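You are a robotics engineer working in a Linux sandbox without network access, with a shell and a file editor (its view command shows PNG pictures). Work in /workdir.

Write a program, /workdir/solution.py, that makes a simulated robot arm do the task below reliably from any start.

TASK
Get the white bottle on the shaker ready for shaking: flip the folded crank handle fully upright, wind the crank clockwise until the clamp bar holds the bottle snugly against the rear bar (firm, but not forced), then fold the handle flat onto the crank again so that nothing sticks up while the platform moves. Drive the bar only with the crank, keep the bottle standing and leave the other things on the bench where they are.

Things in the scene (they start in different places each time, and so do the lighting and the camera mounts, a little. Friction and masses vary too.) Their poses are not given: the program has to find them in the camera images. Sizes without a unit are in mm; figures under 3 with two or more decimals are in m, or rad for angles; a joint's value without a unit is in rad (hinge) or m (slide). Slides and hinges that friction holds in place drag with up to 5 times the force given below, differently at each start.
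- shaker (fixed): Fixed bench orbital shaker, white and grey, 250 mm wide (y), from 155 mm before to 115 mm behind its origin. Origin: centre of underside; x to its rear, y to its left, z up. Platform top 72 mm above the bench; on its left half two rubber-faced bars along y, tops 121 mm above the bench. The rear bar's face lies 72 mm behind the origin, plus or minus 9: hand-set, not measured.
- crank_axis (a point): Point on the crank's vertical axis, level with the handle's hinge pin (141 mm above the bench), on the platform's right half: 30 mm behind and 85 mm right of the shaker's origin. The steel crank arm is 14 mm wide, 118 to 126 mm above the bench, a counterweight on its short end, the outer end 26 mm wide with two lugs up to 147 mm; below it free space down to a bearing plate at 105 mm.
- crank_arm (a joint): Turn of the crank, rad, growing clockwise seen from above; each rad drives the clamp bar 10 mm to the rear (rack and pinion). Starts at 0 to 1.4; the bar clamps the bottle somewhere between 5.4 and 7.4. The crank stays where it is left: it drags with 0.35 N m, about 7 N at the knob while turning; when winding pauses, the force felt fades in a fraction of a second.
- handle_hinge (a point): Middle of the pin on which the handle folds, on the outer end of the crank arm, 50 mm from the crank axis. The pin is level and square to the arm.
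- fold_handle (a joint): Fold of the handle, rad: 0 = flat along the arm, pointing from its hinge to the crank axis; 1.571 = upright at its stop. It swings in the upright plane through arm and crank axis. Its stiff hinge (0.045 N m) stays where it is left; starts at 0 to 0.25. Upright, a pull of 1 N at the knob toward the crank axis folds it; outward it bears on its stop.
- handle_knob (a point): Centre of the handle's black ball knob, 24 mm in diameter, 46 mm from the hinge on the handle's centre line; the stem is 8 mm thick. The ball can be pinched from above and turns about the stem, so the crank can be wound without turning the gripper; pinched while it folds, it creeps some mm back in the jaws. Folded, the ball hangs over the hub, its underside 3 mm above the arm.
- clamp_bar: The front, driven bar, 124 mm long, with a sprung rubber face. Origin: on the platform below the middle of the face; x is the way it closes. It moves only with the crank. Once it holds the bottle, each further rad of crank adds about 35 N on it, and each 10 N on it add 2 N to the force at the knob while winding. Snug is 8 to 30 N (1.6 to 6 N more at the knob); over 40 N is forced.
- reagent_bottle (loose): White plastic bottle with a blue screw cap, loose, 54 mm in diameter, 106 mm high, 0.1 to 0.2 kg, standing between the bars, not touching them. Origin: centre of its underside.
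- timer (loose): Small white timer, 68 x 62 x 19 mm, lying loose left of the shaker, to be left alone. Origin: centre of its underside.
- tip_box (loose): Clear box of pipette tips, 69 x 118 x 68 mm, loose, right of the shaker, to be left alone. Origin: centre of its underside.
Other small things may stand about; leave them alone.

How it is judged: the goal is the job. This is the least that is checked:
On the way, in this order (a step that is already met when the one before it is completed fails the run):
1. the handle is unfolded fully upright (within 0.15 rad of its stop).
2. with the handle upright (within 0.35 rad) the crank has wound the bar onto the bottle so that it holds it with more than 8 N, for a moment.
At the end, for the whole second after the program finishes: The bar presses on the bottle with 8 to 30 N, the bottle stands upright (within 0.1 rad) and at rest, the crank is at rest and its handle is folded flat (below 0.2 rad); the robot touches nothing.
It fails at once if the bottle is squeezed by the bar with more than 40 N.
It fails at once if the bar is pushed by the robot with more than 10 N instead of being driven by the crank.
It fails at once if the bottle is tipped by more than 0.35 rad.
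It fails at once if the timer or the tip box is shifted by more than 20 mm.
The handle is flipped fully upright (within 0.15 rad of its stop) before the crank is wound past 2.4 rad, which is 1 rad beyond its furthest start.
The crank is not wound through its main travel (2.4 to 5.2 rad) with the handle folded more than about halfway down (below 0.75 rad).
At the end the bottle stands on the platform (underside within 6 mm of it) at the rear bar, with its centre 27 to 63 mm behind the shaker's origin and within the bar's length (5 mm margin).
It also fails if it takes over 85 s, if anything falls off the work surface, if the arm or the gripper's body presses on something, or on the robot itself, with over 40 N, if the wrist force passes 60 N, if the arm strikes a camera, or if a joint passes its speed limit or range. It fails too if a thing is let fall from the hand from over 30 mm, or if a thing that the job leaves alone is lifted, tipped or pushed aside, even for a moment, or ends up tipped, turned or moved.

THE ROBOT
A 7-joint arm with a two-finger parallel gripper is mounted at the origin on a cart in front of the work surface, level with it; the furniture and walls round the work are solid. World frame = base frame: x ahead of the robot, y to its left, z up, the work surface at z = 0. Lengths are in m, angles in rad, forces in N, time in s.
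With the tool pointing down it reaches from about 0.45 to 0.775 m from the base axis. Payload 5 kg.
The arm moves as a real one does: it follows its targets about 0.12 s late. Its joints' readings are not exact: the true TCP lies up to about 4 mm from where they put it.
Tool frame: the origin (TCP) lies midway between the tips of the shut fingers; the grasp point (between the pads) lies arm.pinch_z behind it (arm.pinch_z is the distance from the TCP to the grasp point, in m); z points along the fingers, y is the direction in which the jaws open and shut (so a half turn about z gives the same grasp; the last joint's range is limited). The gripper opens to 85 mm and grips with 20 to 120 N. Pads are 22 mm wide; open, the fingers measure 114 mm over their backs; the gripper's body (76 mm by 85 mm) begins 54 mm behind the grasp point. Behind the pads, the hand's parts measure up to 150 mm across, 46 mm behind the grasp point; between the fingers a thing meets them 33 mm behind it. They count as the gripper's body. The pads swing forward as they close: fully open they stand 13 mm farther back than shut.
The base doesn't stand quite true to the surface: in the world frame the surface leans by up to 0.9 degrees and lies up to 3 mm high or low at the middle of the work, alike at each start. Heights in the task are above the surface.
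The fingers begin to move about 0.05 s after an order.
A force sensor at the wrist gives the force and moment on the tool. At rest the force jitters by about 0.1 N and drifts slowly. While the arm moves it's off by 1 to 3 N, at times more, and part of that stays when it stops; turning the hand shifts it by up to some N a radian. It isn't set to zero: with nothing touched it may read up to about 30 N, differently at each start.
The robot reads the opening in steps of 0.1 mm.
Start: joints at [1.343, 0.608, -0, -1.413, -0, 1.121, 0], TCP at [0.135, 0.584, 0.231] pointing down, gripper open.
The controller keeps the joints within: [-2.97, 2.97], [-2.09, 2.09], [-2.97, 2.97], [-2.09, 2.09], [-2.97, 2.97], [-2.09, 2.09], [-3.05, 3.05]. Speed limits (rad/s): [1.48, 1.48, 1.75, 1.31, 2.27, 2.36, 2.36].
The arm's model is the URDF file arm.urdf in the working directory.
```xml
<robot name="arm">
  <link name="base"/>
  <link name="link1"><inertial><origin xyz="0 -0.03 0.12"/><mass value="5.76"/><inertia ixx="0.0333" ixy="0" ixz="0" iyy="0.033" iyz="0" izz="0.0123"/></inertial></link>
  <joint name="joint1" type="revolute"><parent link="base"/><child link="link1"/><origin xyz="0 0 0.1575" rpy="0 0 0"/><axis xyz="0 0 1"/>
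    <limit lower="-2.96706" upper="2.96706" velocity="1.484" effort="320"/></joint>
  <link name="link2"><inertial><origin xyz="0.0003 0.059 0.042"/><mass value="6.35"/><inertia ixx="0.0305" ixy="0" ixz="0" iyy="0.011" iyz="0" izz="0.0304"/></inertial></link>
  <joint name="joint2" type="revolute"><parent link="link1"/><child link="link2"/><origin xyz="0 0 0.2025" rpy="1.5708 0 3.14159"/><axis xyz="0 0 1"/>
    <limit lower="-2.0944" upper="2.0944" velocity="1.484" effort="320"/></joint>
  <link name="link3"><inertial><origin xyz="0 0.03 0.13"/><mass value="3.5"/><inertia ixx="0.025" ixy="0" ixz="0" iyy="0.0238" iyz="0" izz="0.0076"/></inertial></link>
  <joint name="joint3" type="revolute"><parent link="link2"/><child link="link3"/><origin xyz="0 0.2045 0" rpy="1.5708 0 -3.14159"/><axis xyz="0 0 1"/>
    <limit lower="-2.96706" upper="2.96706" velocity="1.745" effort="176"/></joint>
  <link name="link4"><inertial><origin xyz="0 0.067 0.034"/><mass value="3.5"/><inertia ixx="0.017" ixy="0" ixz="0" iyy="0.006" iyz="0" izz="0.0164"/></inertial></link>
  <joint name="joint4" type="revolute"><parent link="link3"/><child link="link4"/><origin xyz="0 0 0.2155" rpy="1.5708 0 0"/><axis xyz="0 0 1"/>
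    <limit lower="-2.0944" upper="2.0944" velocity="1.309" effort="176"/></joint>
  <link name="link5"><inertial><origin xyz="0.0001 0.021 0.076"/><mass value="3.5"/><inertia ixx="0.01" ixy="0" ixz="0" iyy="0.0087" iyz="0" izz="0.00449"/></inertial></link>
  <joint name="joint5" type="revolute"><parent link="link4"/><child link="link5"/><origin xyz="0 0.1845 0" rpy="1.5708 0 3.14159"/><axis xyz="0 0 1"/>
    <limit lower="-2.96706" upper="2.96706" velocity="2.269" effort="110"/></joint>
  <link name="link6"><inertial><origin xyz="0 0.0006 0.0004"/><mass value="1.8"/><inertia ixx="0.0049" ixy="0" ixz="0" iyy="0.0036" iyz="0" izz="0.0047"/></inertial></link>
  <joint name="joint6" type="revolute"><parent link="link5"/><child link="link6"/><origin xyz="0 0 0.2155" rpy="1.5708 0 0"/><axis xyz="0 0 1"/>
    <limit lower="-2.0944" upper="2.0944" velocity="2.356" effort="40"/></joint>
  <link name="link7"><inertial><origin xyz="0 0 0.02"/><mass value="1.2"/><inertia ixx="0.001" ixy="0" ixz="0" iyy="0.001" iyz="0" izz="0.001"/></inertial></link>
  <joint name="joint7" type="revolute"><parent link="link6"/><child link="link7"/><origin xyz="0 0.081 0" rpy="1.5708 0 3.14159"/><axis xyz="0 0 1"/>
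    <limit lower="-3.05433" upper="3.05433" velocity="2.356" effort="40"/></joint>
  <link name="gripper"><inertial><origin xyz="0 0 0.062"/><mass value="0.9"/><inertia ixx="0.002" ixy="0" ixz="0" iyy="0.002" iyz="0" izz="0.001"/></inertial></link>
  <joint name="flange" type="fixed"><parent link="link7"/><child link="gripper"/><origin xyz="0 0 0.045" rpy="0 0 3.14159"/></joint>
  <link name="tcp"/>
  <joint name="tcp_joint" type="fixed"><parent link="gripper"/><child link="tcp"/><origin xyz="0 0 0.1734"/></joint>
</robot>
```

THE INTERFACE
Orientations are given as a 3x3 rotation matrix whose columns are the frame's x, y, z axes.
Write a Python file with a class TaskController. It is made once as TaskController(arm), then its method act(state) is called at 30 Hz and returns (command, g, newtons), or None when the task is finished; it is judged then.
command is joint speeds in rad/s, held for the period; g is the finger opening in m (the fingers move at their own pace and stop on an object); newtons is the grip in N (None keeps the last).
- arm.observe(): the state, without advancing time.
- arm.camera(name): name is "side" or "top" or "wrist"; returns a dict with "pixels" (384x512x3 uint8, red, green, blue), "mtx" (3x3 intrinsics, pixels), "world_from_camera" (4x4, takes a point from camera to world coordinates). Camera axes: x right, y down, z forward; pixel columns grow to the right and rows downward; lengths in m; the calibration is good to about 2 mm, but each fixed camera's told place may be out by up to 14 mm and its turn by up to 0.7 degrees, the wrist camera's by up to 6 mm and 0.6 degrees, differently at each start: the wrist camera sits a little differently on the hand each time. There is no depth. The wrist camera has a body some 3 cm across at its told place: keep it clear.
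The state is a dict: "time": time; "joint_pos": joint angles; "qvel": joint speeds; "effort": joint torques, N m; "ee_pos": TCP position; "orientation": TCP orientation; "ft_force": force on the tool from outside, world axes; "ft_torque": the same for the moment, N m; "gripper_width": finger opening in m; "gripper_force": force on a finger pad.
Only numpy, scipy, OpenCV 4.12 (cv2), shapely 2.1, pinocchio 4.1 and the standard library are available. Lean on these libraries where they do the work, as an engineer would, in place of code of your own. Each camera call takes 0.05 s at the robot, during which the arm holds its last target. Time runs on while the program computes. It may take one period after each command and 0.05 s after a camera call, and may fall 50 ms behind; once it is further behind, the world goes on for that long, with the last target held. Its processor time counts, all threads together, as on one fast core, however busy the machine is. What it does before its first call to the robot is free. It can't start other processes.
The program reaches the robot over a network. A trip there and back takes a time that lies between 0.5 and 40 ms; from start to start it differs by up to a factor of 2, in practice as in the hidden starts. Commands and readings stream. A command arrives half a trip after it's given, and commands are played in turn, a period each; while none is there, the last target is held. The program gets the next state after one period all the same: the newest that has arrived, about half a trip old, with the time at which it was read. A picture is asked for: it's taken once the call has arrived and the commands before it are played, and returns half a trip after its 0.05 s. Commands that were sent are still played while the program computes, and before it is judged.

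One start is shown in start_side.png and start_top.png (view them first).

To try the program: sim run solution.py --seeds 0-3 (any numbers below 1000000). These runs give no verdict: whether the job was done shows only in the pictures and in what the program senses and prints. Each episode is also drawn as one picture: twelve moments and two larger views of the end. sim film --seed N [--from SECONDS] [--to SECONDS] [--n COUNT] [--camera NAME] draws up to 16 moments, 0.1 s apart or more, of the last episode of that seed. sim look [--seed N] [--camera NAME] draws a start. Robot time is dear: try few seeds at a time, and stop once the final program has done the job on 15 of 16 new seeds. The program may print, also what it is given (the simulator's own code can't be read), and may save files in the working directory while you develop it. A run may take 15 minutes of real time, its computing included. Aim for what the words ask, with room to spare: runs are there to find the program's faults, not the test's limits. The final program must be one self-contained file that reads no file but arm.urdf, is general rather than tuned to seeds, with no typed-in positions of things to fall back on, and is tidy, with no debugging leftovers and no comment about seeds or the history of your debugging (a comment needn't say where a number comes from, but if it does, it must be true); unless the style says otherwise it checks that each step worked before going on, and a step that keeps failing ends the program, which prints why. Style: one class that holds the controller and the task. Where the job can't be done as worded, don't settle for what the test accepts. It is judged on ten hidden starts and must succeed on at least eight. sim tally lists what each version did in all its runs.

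View /workdir/start_side.png

View /workdir/start_top.png

```bash
cd /workdir; ls -la; sim --help; sim run --help; sim look --help; sim film --help; nproc; python -V
```

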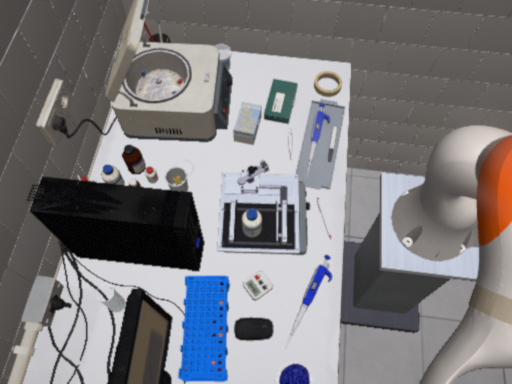

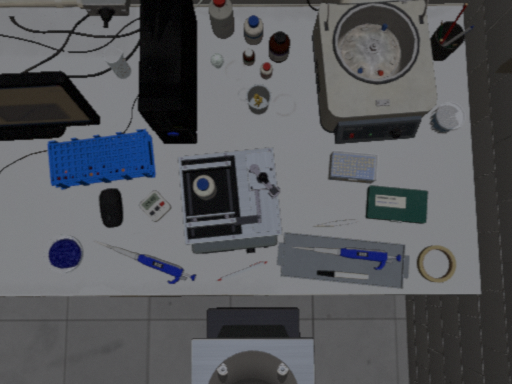

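```text
total 548
drwxr-xr-x  3 agent agent   4096 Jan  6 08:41 .
drwxr-xr-x 23 root  root    4096 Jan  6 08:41 ..
-rw-r--r--  1 agent agent   3293 Jan  1  1970 arm.urdf
drwxr-xr-x  2 agent agent   4096 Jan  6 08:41 pics
-rw-r--r--  1 agent agent 276245 Jan  1  1970 start_side.png
-rw-r--r--  1 agent agent 265813 Jan  1  1970 start_top.png
usage: sim [-h] {run,look,film,tally} ...

positional arguments:
  {run,look,film,tally}

options:
  -h, --help            show this help message and exit
usage: sim run [-h] [--seeds SEEDS] [--film] program

positional arguments:
  program

options:
  -h, --help     show this help message and exit
  --seeds SEEDS
  --film
usage: sim look [-h] [--seed SEED] [--camera CAMERA]

options:
  -h, --help       show this help message and exit
  --seed SEED
  --camera CAMERA
usage: sim film [-h] [--seed SEED] [--from START] [--to STOP] [--n N]
                [--camera CAMERA]

options:
  -h, --help       show this help message and exit
  --seed SEED
  --from START
  --to STOP
  --n N
  --camera CAMERA
4
Python 3.13.15
```

```bash
cd /workdir; sim look --seed 1 --camera top; sim look --seed 2 --camera top; sim look --seed 1 --camera wrist; sim look --seed 3;  ls pics; sim tally
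```

```text
picture: /workdir/pics/look_1.png
picture: /workdir/pics/look_2.png
picture: /workdir/pics/look_3.png
picture: /workdir/pics/look_4.png
look_1.png
look_2.png
look_3.png
look_4.png
no runs yet
```

View /workdir/pics/look_1.png

View /workdir/pics/look_2.png

View /workdir/pics/look_3.png

View /workdir/pics/look_4.png

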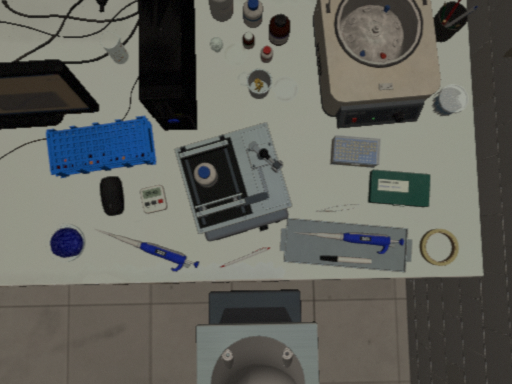

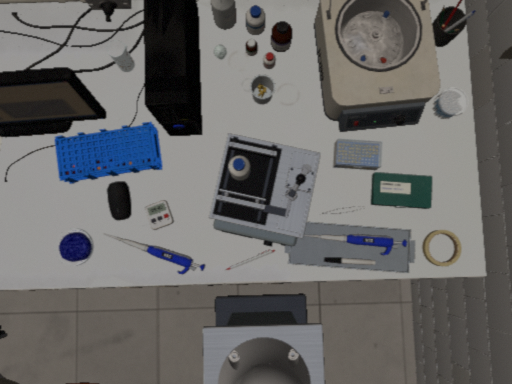

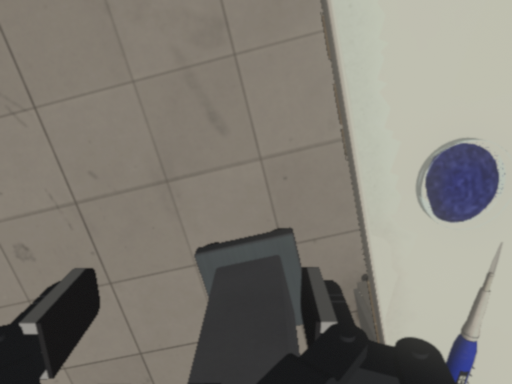

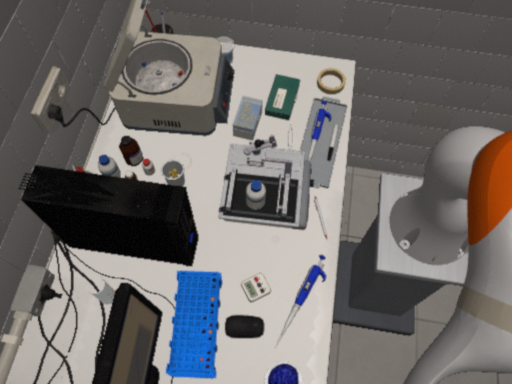

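```bash
cd /workdir; mkdir -p dev; cat > dev/p0.py <<'E'
import numpy as np, pickle
class TaskController:
    def __init__(s, arm):
        np.set_printoptions(precision=4, suppress=True)
        st=arm.observe(); print(st, arm.pinch_z, [a for a in dir(arm) if a[0]!='_'])
        d={}
        for n in ['top','side','wrist']:
            c=arm.camera(n); d[n]=c; print(n,c['mtx'],c['world_from_camera'])
        T=np.eye(4);T[:3,:3]=st['orientation'];T[:3,3]=st['ee_pos']
        print(np.linalg.inv(T)@d['wrist']['world_from_camera'])
        pickle.dump(d,open('dev/p0.pkl','wb'))
    def act(s,st): return None
E
sim run dev/p0.py --seeds 0; ls dev pics
```

```text
seed 0: ran (1.45 s)
  peaks (forces smoothed over 0.04 s; joint_speed as a share of its limit): {'wrist_N': 0.03, 'joint_speed': 0.0}
  printed:
    {'time': 0.0, 'joint_pos': array([ 1.343 ,  0.6078,  0.    , -1.4132, -0.    ,  1.1206,  0.    ]), 'qvel': array([-0.0022, -0.001 , -0.0021, -0.0004,  0.001 ,  0.0034,  0.0002]), 'effort': array([  0.6756, -58.2766,  -0.2117,  23.8916,  -0.6102,   0.0026,
             0.0102]), 'ee_pos': array([0.1355, 0.5845, 0.2313]), 'orientation': array([[ 0.2258,  0.9742, -0.    ],
           [ 0.9742, -0.2258,  0.    ],
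           [ 0.    , -0.    , -1.    ]]), 'ft_force': array([  3.8028,   7.3671, -12.3436]), 'ft_torque': array([ 0.191 , -0.2359, -0.084 ]), 'gripper_force': 0.0, 'gripper_width': 0.08542799999999999} 0.0187 ['PlanningError', 'camera', 'observe', 'pinch_z']
    top [[526.4018   0.     254.0267]
     [  0.     526.4018 184.6588]
     [  0.       0.       1.    ]] [[-0.0031 -0.9912  0.1321  0.3636]
     [-1.      0.0022 -0.0068  0.0341]
     [ 0.0064 -0.1321 -0.9912  1.4147]
     [ 0.      0.      0.      1.    ]]
    side [[466.5191   0.     254.1996]
     [  0.     466.5191 190.0301]
     [  0.       0.       1.    ]] [[-0.9949 -0.0845  0.0558  0.435 ]
     [-0.1008  0.8787 -0.4667  0.6151]
     [-0.0096 -0.4699 -0.8827  1.2681]
     [ 0.      0.      0.      1.    ]]
    wrist [[350.1361   0.     258.8052]
     [  0.     350.1361 194.3456]
     [  0.       0.       1.    ]] [[ 0.974  -0.2151 -0.0717  0.1748]
     [-0.2267 -0.9247 -0.3057  0.6572]
     [-0.0006  0.314  -0.9494  0.3727]
     [ 0.      0.      0.      1.    ]]
    [[-0.0009 -0.9494 -0.314   0.0797]
     [ 1.     -0.0007 -0.0008  0.0219]
     [ 0.0006 -0.314   0.9494 -0.1414]
     [ 0.      0.      0.      1.    ]]
1 run
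dev:
p0.pkl
p0.py

pics:
look_1.png
look_2.png
look_3.png
look_4.png
```

```bash
cd /workdir; cat > dev/u.py <<'E'
import numpy as np, cv2, pickle
def proj(c,P):
    T=np.linalg.inv(c['world_from_camera']); p=(P@T[:3,:3].T+T[:3,3])@c['mtx'].T
    return p[...,:2]/p[...,2:]
def rect(c,z,x0,x1,y0,y1,res):
    xs=np.arange(x1,x0,-res); ys=np.arange(y1,y0,-res)
    X,Y=np.meshgrid(xs,ys,indexing='ij')
    uv=proj(c,np.stack([X,Y,np.full_like(X,z)],-1)).astype(np.float32)
    return cv2.remap(c['pixels'],uv[...,0],uv[...,1],cv2.INTER_CUBIC)
def save(n,im): cv2.imwrite(n,im[...,::-1] if im.ndim==3 else im)
E
cd dev; python -c "
from u import *
d=pickle.load(open('p0.pkl','rb'))
save('a.png',np.hstack([rect(d[n],.12,.4,.9,-.2,.3,.0007) for n in ['top','side']]))
"
```

View /workdir/dev/a.png

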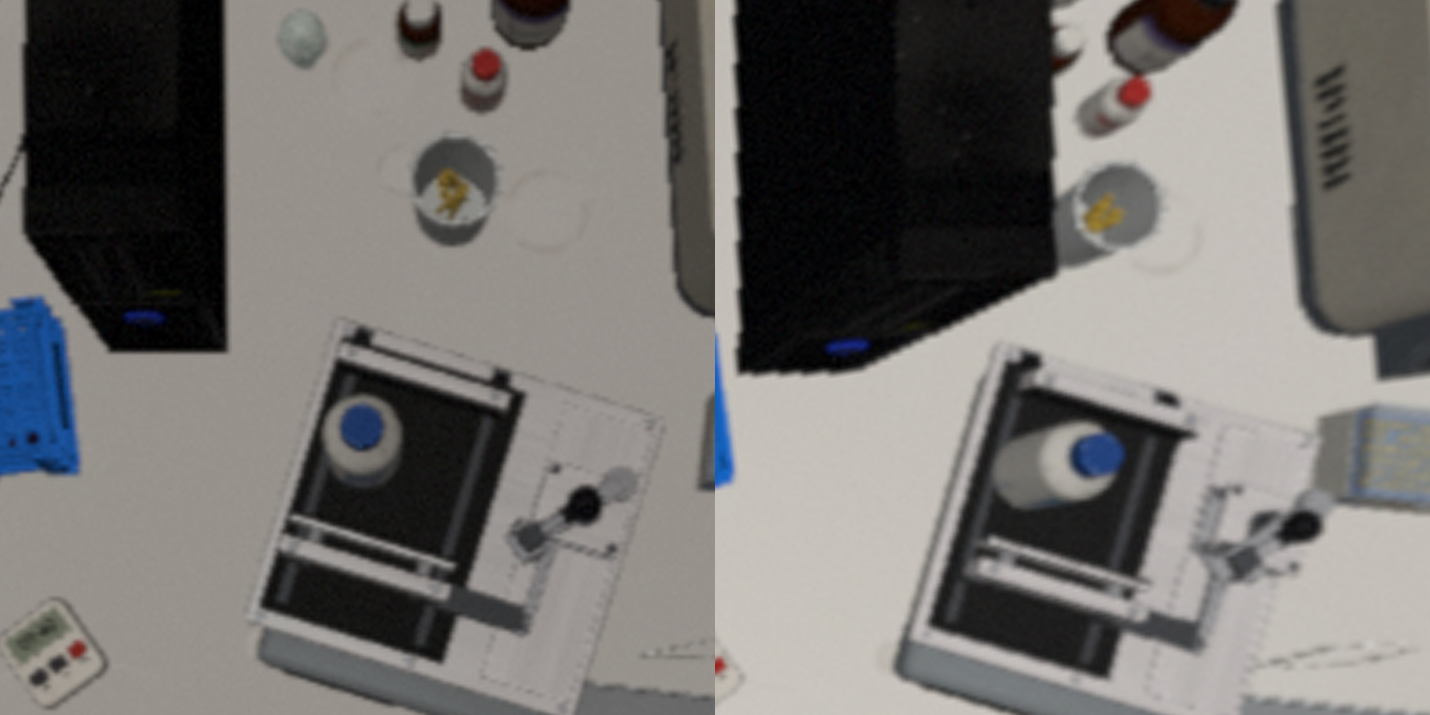

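```bash
cd /workdir; cat > dev/p1.py <<'E'
import numpy as np, pickle, cv2, pinocchio as pin, time
DT=1/30
VMAX=np.array([1.48,1.48,1.75,1.31,2.27,2.36,2.36])
def rz(a): return pin.rpy.rpyToMatrix(0,0,a)
def down(a): return rz(a)@np.diag([1.,-1,-1])
def proj(c,P):
    T=np.linalg.inv(c['world_from_camera']); p=(P@T[:3,:3].T+T[:3,3])@c['mtx'].T
    return p[...,:2]/p[...,2:]
def plan(c,z,ctr,half,res,yaw=0):
    g=np.arange(-half,half+res/2,res); X,Y=np.meshgrid(g,g)
    P=np.stack([X,Y,0*X],-1)@rz(yaw).T+[ctr[0],ctr[1],z]
    uv=proj(c,P).astype(np.float32)
    return cv2.remap(c['pixels'],uv[...,0],uv[...,1],cv2.INTER_LINEAR),P
def coarse(c):
    res=.003
    g=np.arange(-.135,.136,res); X,Y=np.meshgrid(g,g)
    t=np.zeros_like(X,dtype=np.float32)
    t[(abs(X)<.11)&(abs(Y)<.125)]=1
    t[(abs(X)<.1)&(Y>-.02)&(Y<.113)]=-1
    t[np.hypot(X-.03,Y+.085)<.012]=-1
    best=(-1,)
    for yaw in np.arange(-.6,.61,.03):
        im,P=plan(c,.08,(.6,0),.36,res,yaw)
        gr=im.max(2).astype(np.float32)
        r=cv2.matchTemplate(gr,t,cv2.TM_CCOEFF_NORMED)
        _,m,_,l=cv2.minMaxLoc(r)
        if m>best[0]: best=(m,P[l[1]+len(g)//2,l[0]+len(g)//2],yaw)
    return best
class TaskController:
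    def __init__(s, arm):
        np.set_printoptions(precision=4, suppress=True)
        s.arm=arm; s.m=pin.buildModelFromUrdf('arm.urdf'); s.d=s.m.createData(); s.f=s.m.getFrameId('tcp')
        s.st=arm.observe(); s.q=s.st['joint_pos'].copy(); s.g=.085; s.N=40
        s.p=s.st['ee_pos'].copy(); s.yaw=np.arctan2(*s.st['orientation'][1::-1,0])
        s.gen=s.run(); s.log=[]
    def act(s,st):
        s.st=st; s.log.append((st,s.p.copy(),s.yaw))
        v=next(s.gen,None)
        return None if v is None else (v,s.g,s.N)
    def step(s,p,yaw):
        q=s.q.copy()
        for _ in range(3):
            J=pin.computeFrameJacobian(s.m,s.d,q,s.f,pin.LOCAL_WORLD_ALIGNED); pin.framesForwardKinematics(s.m,s.d,q); M=s.d.oMf[s.f]
            e=np.r_[p-M.translation,pin.log3(down(yaw)@M.rotation.T)]
            k=[0,1,3,4,5,6]; q[k]+=np.linalg.solve(J[:,k].T@J[:,k]+1e-6*np.eye(6),J[:,k].T@e)
        v=(q-s.q)/DT; v/=max(1,np.max(abs(v)/VMAX)/.85)
        s.q+=v*DT; s.p=np.array(p); s.yaw=yaw
        return v
    def move(s,p,yaw,T):
        p0,y0=s.p.copy(),s.yaw; n=int(T/DT)
        a=np.array([np.hypot(*p0[:2]),np.arctan2(p0[1],p0[0]),p0[2],y0]); b=np.array([np.hypot(*p[:2]),np.arctan2(p[1],p[0]),p[2],yaw])
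        for i in range(1,n+1):
            u=i/n; u=u*u*(3-2*u); c=a+(b-a)*u
            yield s.step([c[0]*np.cos(c[1]),c[0]*np.sin(c[1]),c[2]],c[3])
    def wait(s,T):
        for i in range(int(T/DT)): yield s.step(s.p,s.yaw)
    def run(s):
        D={'top':s.arm.camera('top'),'side':s.arm.camera('side'),'w':[]}
        m,o,yaw=coarse(D['top']); print(m,o,yaw); D['coarse']=(o,yaw)
        ax=o+rz(yaw)@[.03,-.085,0]
        yield from s.move(np.array([.45,.2,.32]),.4,2)
        for y,z,off in [(0,.25,0.0),(1.57,.25,0),(0,.22,0.0),(-1.57,.25,0),(-2.6,.25,0)]:
            p=np.r_[ax[:2],z]+down(y)@[off,0,0]
            yield from s.move(p,y,1.6); yield from s.wait(.4)
            c=s.arm.camera('wrist'); c['st']=s.arm.observe(); D['w'].append(c)
            print(s.st['ee_pos']-p,s.st['joint_pos'],s.st['ft_force'])
        D['log']=s.log
        pickle.dump(D,open('dev/p1_%.3f_%.3f.pkl'%(o[0],o[1]),'wb'))
E
cd dev; python -c "
from p1 import *
d=pickle.load(open('p0.pkl','rb'))
t=time.process_time();print(coarse(d['top']),time.process_time()-t)"; cd ..; sim run dev/p1.py --seeds 0-1; ls dev
```

```text
(0.7163351774215698, array([0.795, 0.165, 0.08 ]), np.float64(5.551115123125783e-16)) 0.265693065
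seed 0: stopped at 3.22 s: the arm or the gripper's body pressed on something with over 40 N (gripper body on slim_pc_c6) (3.22 s, 0.12 s of it while the program computed)
  peaks (forces smoothed over 0.04 s; joint_speed as a share of its limit): {'wrist_N': 44.41, 'joint_speed': 0.85}
  printed:
    0.7163351774215698 [0.795 0.165 0.08 ] 5.551115123125783e-16
seed 1: stopped at 3.35 s: the arm or the gripper's body pressed on something with over 40 N (gripper body on slim_pc_c6) (3.35 s, 0.18 s of it while the program computed)
  peaks (forces smoothed over 0.04 s; joint_speed as a share of its limit): {'wrist_N': 78.24, 'joint_speed': 0.84}
  printed:
    0.7224770188331604 [0.7446 0.1814 0.08  ] 0.030000000000000582
seed 0 drawn, picture: /workdir/pics/film_3_0.png
seed 1 drawn, picture: /workdir/pics/film_3_1.png
2 run
a.png
p0.pkl
p0.py
p1.py
u.py
```

```bash
cd /workdir; for s in 4 5 6 7 8 9 10 11; do sim look --seed $s --camera top; done; cd dev; python -c "
from p1 import *
from u import save
d=pickle.load(open('p0.pkl','rb'))
im,P=plan(d['top'],.072,(.55,0),.2,.0005,-.295)
for k in range(0,800,100): im[k,:]=(255,0,0); im[:,k]=(255,0,0)
save('a.png',im)"
```

View /workdir/dev/a.png

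```text
picture: /workdir/pics/look_5.png
picture: /workdir/pics/look_6.png
picture: /workdir/pics/look_7.png
picture: /workdir/pics/look_8.png
picture: /workdir/pics/look_9.png
picture: /workdir/pics/look_10.png
picture: /workdir/pics/look_11.png
picture: /workdir/pics/look_12.png
```

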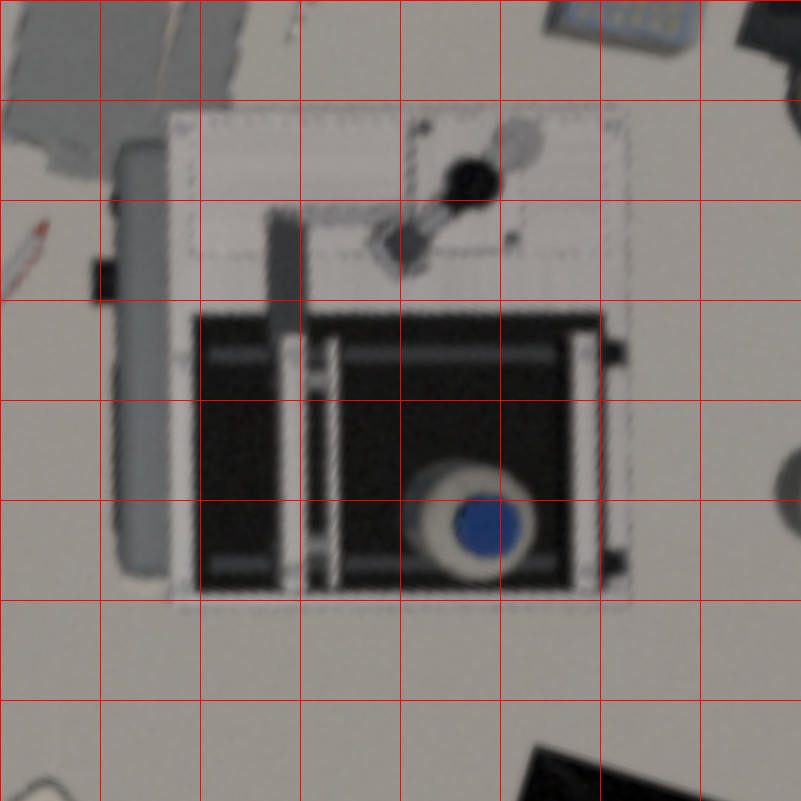

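```bash
cd /workdir/dev; python - <<'E'
import re
s=open('p1.py').read()
a=s.index('def coarse'); b=s.index('class Task')
s=s[:a]+'''def coarse(c):
    res=.003; n=45
    best=(-1,)
    for yaw in np.arange(-.6,.61,.03):
        im,P=plan(c,.072,(.6,0),.36,res,yaw)
        gr=im.max(2); dark=(gr<.45*np.percentile(gr,75)).astype(np.uint8)
        I=cv2.integral(dark); N=len(dark)-2*n
        def share(x0,x1,y0,y1):
            x0,x1,y0,y1=[n+int(round(v/res)) for v in (x0,x1,y0,y1)]
            at=lambda x,y:I[y:y+N,x:x+N]
            return (at(x1,y1)-at(x0,y1)-at(x1,y0)+at(x0,y0))/((x1-x0)*(y1-y0))
        r=share(-.102,.102,-.019,.12)-share(-.114,-.102,-.019,.12)/2-share(.102,.132,-.019,.12)/2-share(-.102,.102,.12,.132)/2-share(-.102,.102,-.04,-.019)/2-share(-.102,.102,-.12,-.04)
        _,m,_,l=cv2.minMaxLoc(r)
        if m>best[0]: best=(m,P[l[1]+n,l[0]+n],yaw)
    return best
'''+s[b:]
s=s.replace("        ax=o+","        if not(.5<o[0]<.65 and abs(o[1])<.1): return\n        ax=o+")
open('p1.py','w').write(s)
E
python -c "
from p1 import *
from u import save
d=pickle.load(open('p0.pkl','rb'));c=d['top'];ims=[]
for f in [None,'../start_top.png']+['../pics/look_%d.png'%i for i in [1,2,5,6,7,8,9,10,11,12]]:
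    if f: c['pixels']=cv2.imread(f)[...,::-1].copy()
    m,o,y=coarse(c); print(m,o,y); ims.append(plan(c,.072,o,.16,.001,y)[0])
save('a.png',np.vstack([np.hstack(ims[i:i+4]) for i in (0,4,8)]))"
```

View /workdir/dev/a.png

```text
0.5845786140543174 [ 0.54261856 -0.02307315  0.072     ] -0.2999999999999997
0.6110857386432834 [0.52000383 0.08704949 0.072     ] 0.12000000000000066
0.47339662918307424 [0.563138   0.07695578 0.072     ] 0.2700000000000008
0.6234624284496407 [ 0.54343405 -0.00634772  0.072     ] -0.20999999999999963
0.5864903449302427 [0.54528526 0.02883223 0.072     ] -0.23999999999999966
0.5952021509086727 [0.55773223 0.05042257 0.072     ] -0.11999999999999955
0.5740334781255498 [0.55830204 0.00502791 0.072     ] -0.11999999999999955
0.5602911575258124 [0.56419516 0.08429717 0.072     ] -0.14999999999999958
0.604894856493322 [0.53135903 0.07739133 0.072     ] 0.21000000000000074
0.6017808089419343 [ 0.56709413 -0.02317765  0.072     ] 0.1500000000000007
0.6063299232736573 [0.57638775 0.00429671 0.072     ] -0.1799999999999996
0.604633350924911 [0.50385489 0.01403989 0.072     ] -0.2999999999999997
```

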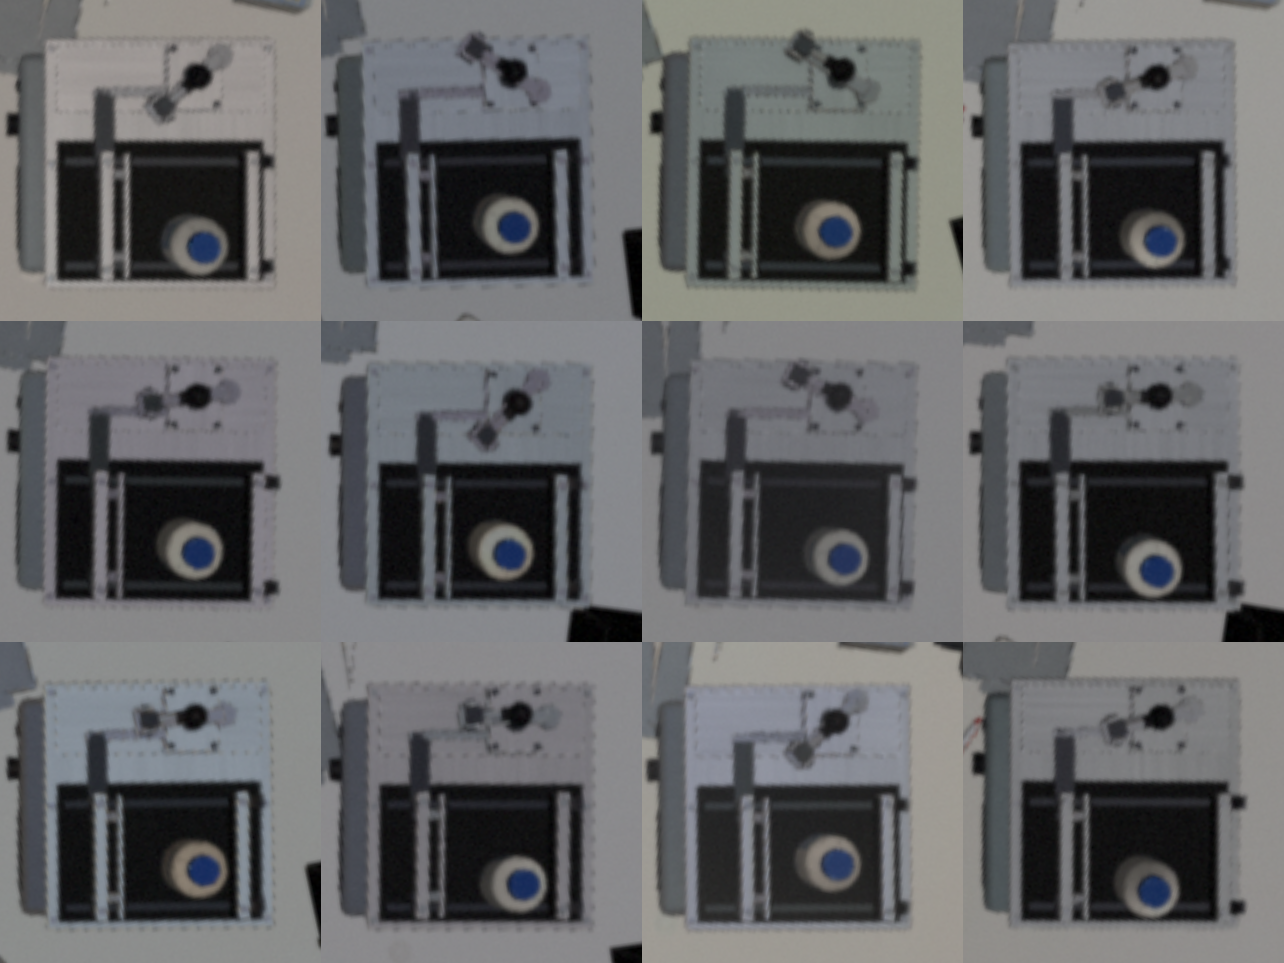

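```bash
cd /workdir; sed -i 's/in \[(0,.25,0.0).*\]:/in [(0,.25,0),(0,.21,0.0),(-1.4,.25,0),(-1.4,.21,0),(-2.8,.25,0),(-2.8,.21,0)]:/' dev/p1.py; sim run dev/p1.py --seeds 0-1; sim run dev/p1.py --seeds 6; cd dev; python -c "
from u import *
import glob
R=[]
for f in sorted(glob.glob('p1_*.pkl')):
    D=pickle.load(open(f,'rb')); R.append(np.hstack([c['pixels'] for c in D['w'][1::2]]))
save('a.png',np.vstack(R))"
```

View /workdir/dev/a.png

```text
seed 0: ran (15.92 s, 0.21 s of it while the program computed)
  peaks (forces smoothed over 0.04 s; joint_speed as a share of its limit): {'wrist_N': 1.5, 'joint_speed': 0.55}
  printed:
    0.5845786140543174 [ 0.5426 -0.0231  0.072 ] -0.2999999999999997
    [-0.  0.  0.] [-0.2043  0.4974  0.     -1.5394 -0.      1.1049 -0.2043] [  9.8887   0.6491 -12.5669]
    [-0. -0.  0.] [-0.2043  0.5438  0.     -1.5797 -0.      1.0181 -0.2043] [  9.8802   0.4884 -12.4369]
    [ 0. -0.  0.] [-0.2043  0.4974  0.     -1.5393 -0.      1.1049  1.1957] [  3.9019  -7.189  -12.3727]
    [-0. -0.  0.] [-0.2043  0.5438 -0.     -1.5797 -0.      1.0181  1.1957] [  3.9902  -7.1873 -12.0144]
    [-0.  0.  0.] [-0.2043  0.4974  0.     -1.5394 -0.      1.1049  2.5957] [ -4.5103  -2.3885 -12.4919]
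    [-0. -0.  0.] [-0.2043  0.5438 -0.     -1.5797 -0.      1.0181  2.5957] [ -4.5176  -2.7837 -11.9915]
seed 1: ran (15.89 s, 0.18 s of it while the program computed)
  peaks (forces smoothed over 0.04 s; joint_speed as a share of its limit): {'wrist_N': 1.47, 'joint_speed': 0.55}
  printed:
    0.5927281661456855 [0.5219 0.0686 0.072 ] 0.2700000000000008
    [0. 0. 0.] [-0.0092  0.531  -0.     -1.4864 -0.      1.1242 -0.0092] [-5.1471 -6.5714 -3.3973]
    [ 0. -0.  0.] [-0.0092  0.5759  0.     -1.5268 -0.      1.0389 -0.0092] [-5.2694 -6.4669 -3.087 ]
    [ 0. -0.  0.] [-0.0092  0.531  -0.     -1.4863 -0.      1.1242  1.3908] [-6.0853 -0.3938 -3.1097]
    [ 0. -0.  0.] [-0.0092  0.5759 -0.     -1.5268 -0.      1.0389  1.3908] [-5.9733 -0.4686 -2.8237]
    [0. 0. 0.] [-0.0092  0.531  -0.     -1.4864 -0.      1.1242  2.7908] [-0.0526  1.7475 -3.0179]
    [0. 0. 0.] [-0.0092  0.5759  0.     -1.5268 -0.      1.0389  2.7908] [-0.0182  1.8182 -2.898 ]
seed 0 drawn, picture: /workdir/pics/film_5_0.png
seed 1 drawn, picture: /workdir/pics/film_5_1.png
2 run
seed 6: ran (15.88 s, 0.17 s of it while the program computed)
  peaks (forces smoothed over 0.04 s; joint_speed as a share of its limit): {'wrist_N': 1.48, 'joint_speed': 0.55}
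  printed:
    0.5807686842853084 [ 0.5291 -0.0177  0.072 ] -0.08999999999999952
    [0. 0. 0.] [-0.1883  0.5049  0.     -1.5276 -0.      1.1091 -0.1883] [-1.2745  5.2031  1.1643]
    [ 0. -0.  0.] [-0.1883  0.551   0.     -1.5679  0.      1.0227 -0.1883] [-1.3047  5.1645  1.1226]
    [0. 0. 0.] [-0.1883  0.5049  0.     -1.5276  0.      1.1091  1.2117] [-5.5503  1.4768  1.0662]
    [ 0. -0.  0.] [-0.1883  0.551   0.     -1.5679 -0.      1.0226  1.2117] [-5.594   1.6891  1.2059]
    [ 0. -0. -0.] [-0.1883  0.5049 -0.     -1.5276 -0.      1.1091  2.6117] [-10.1482   4.9245   1.0087]
    [0. 0. 0.] [-0.1883  0.551  -0.     -1.5679 -0.      1.0226  2.6117] [-9.9169  5.2033  1.4105]
seed 6 drawn, picture: /workdir/pics/film_6_6.png
1 run
```

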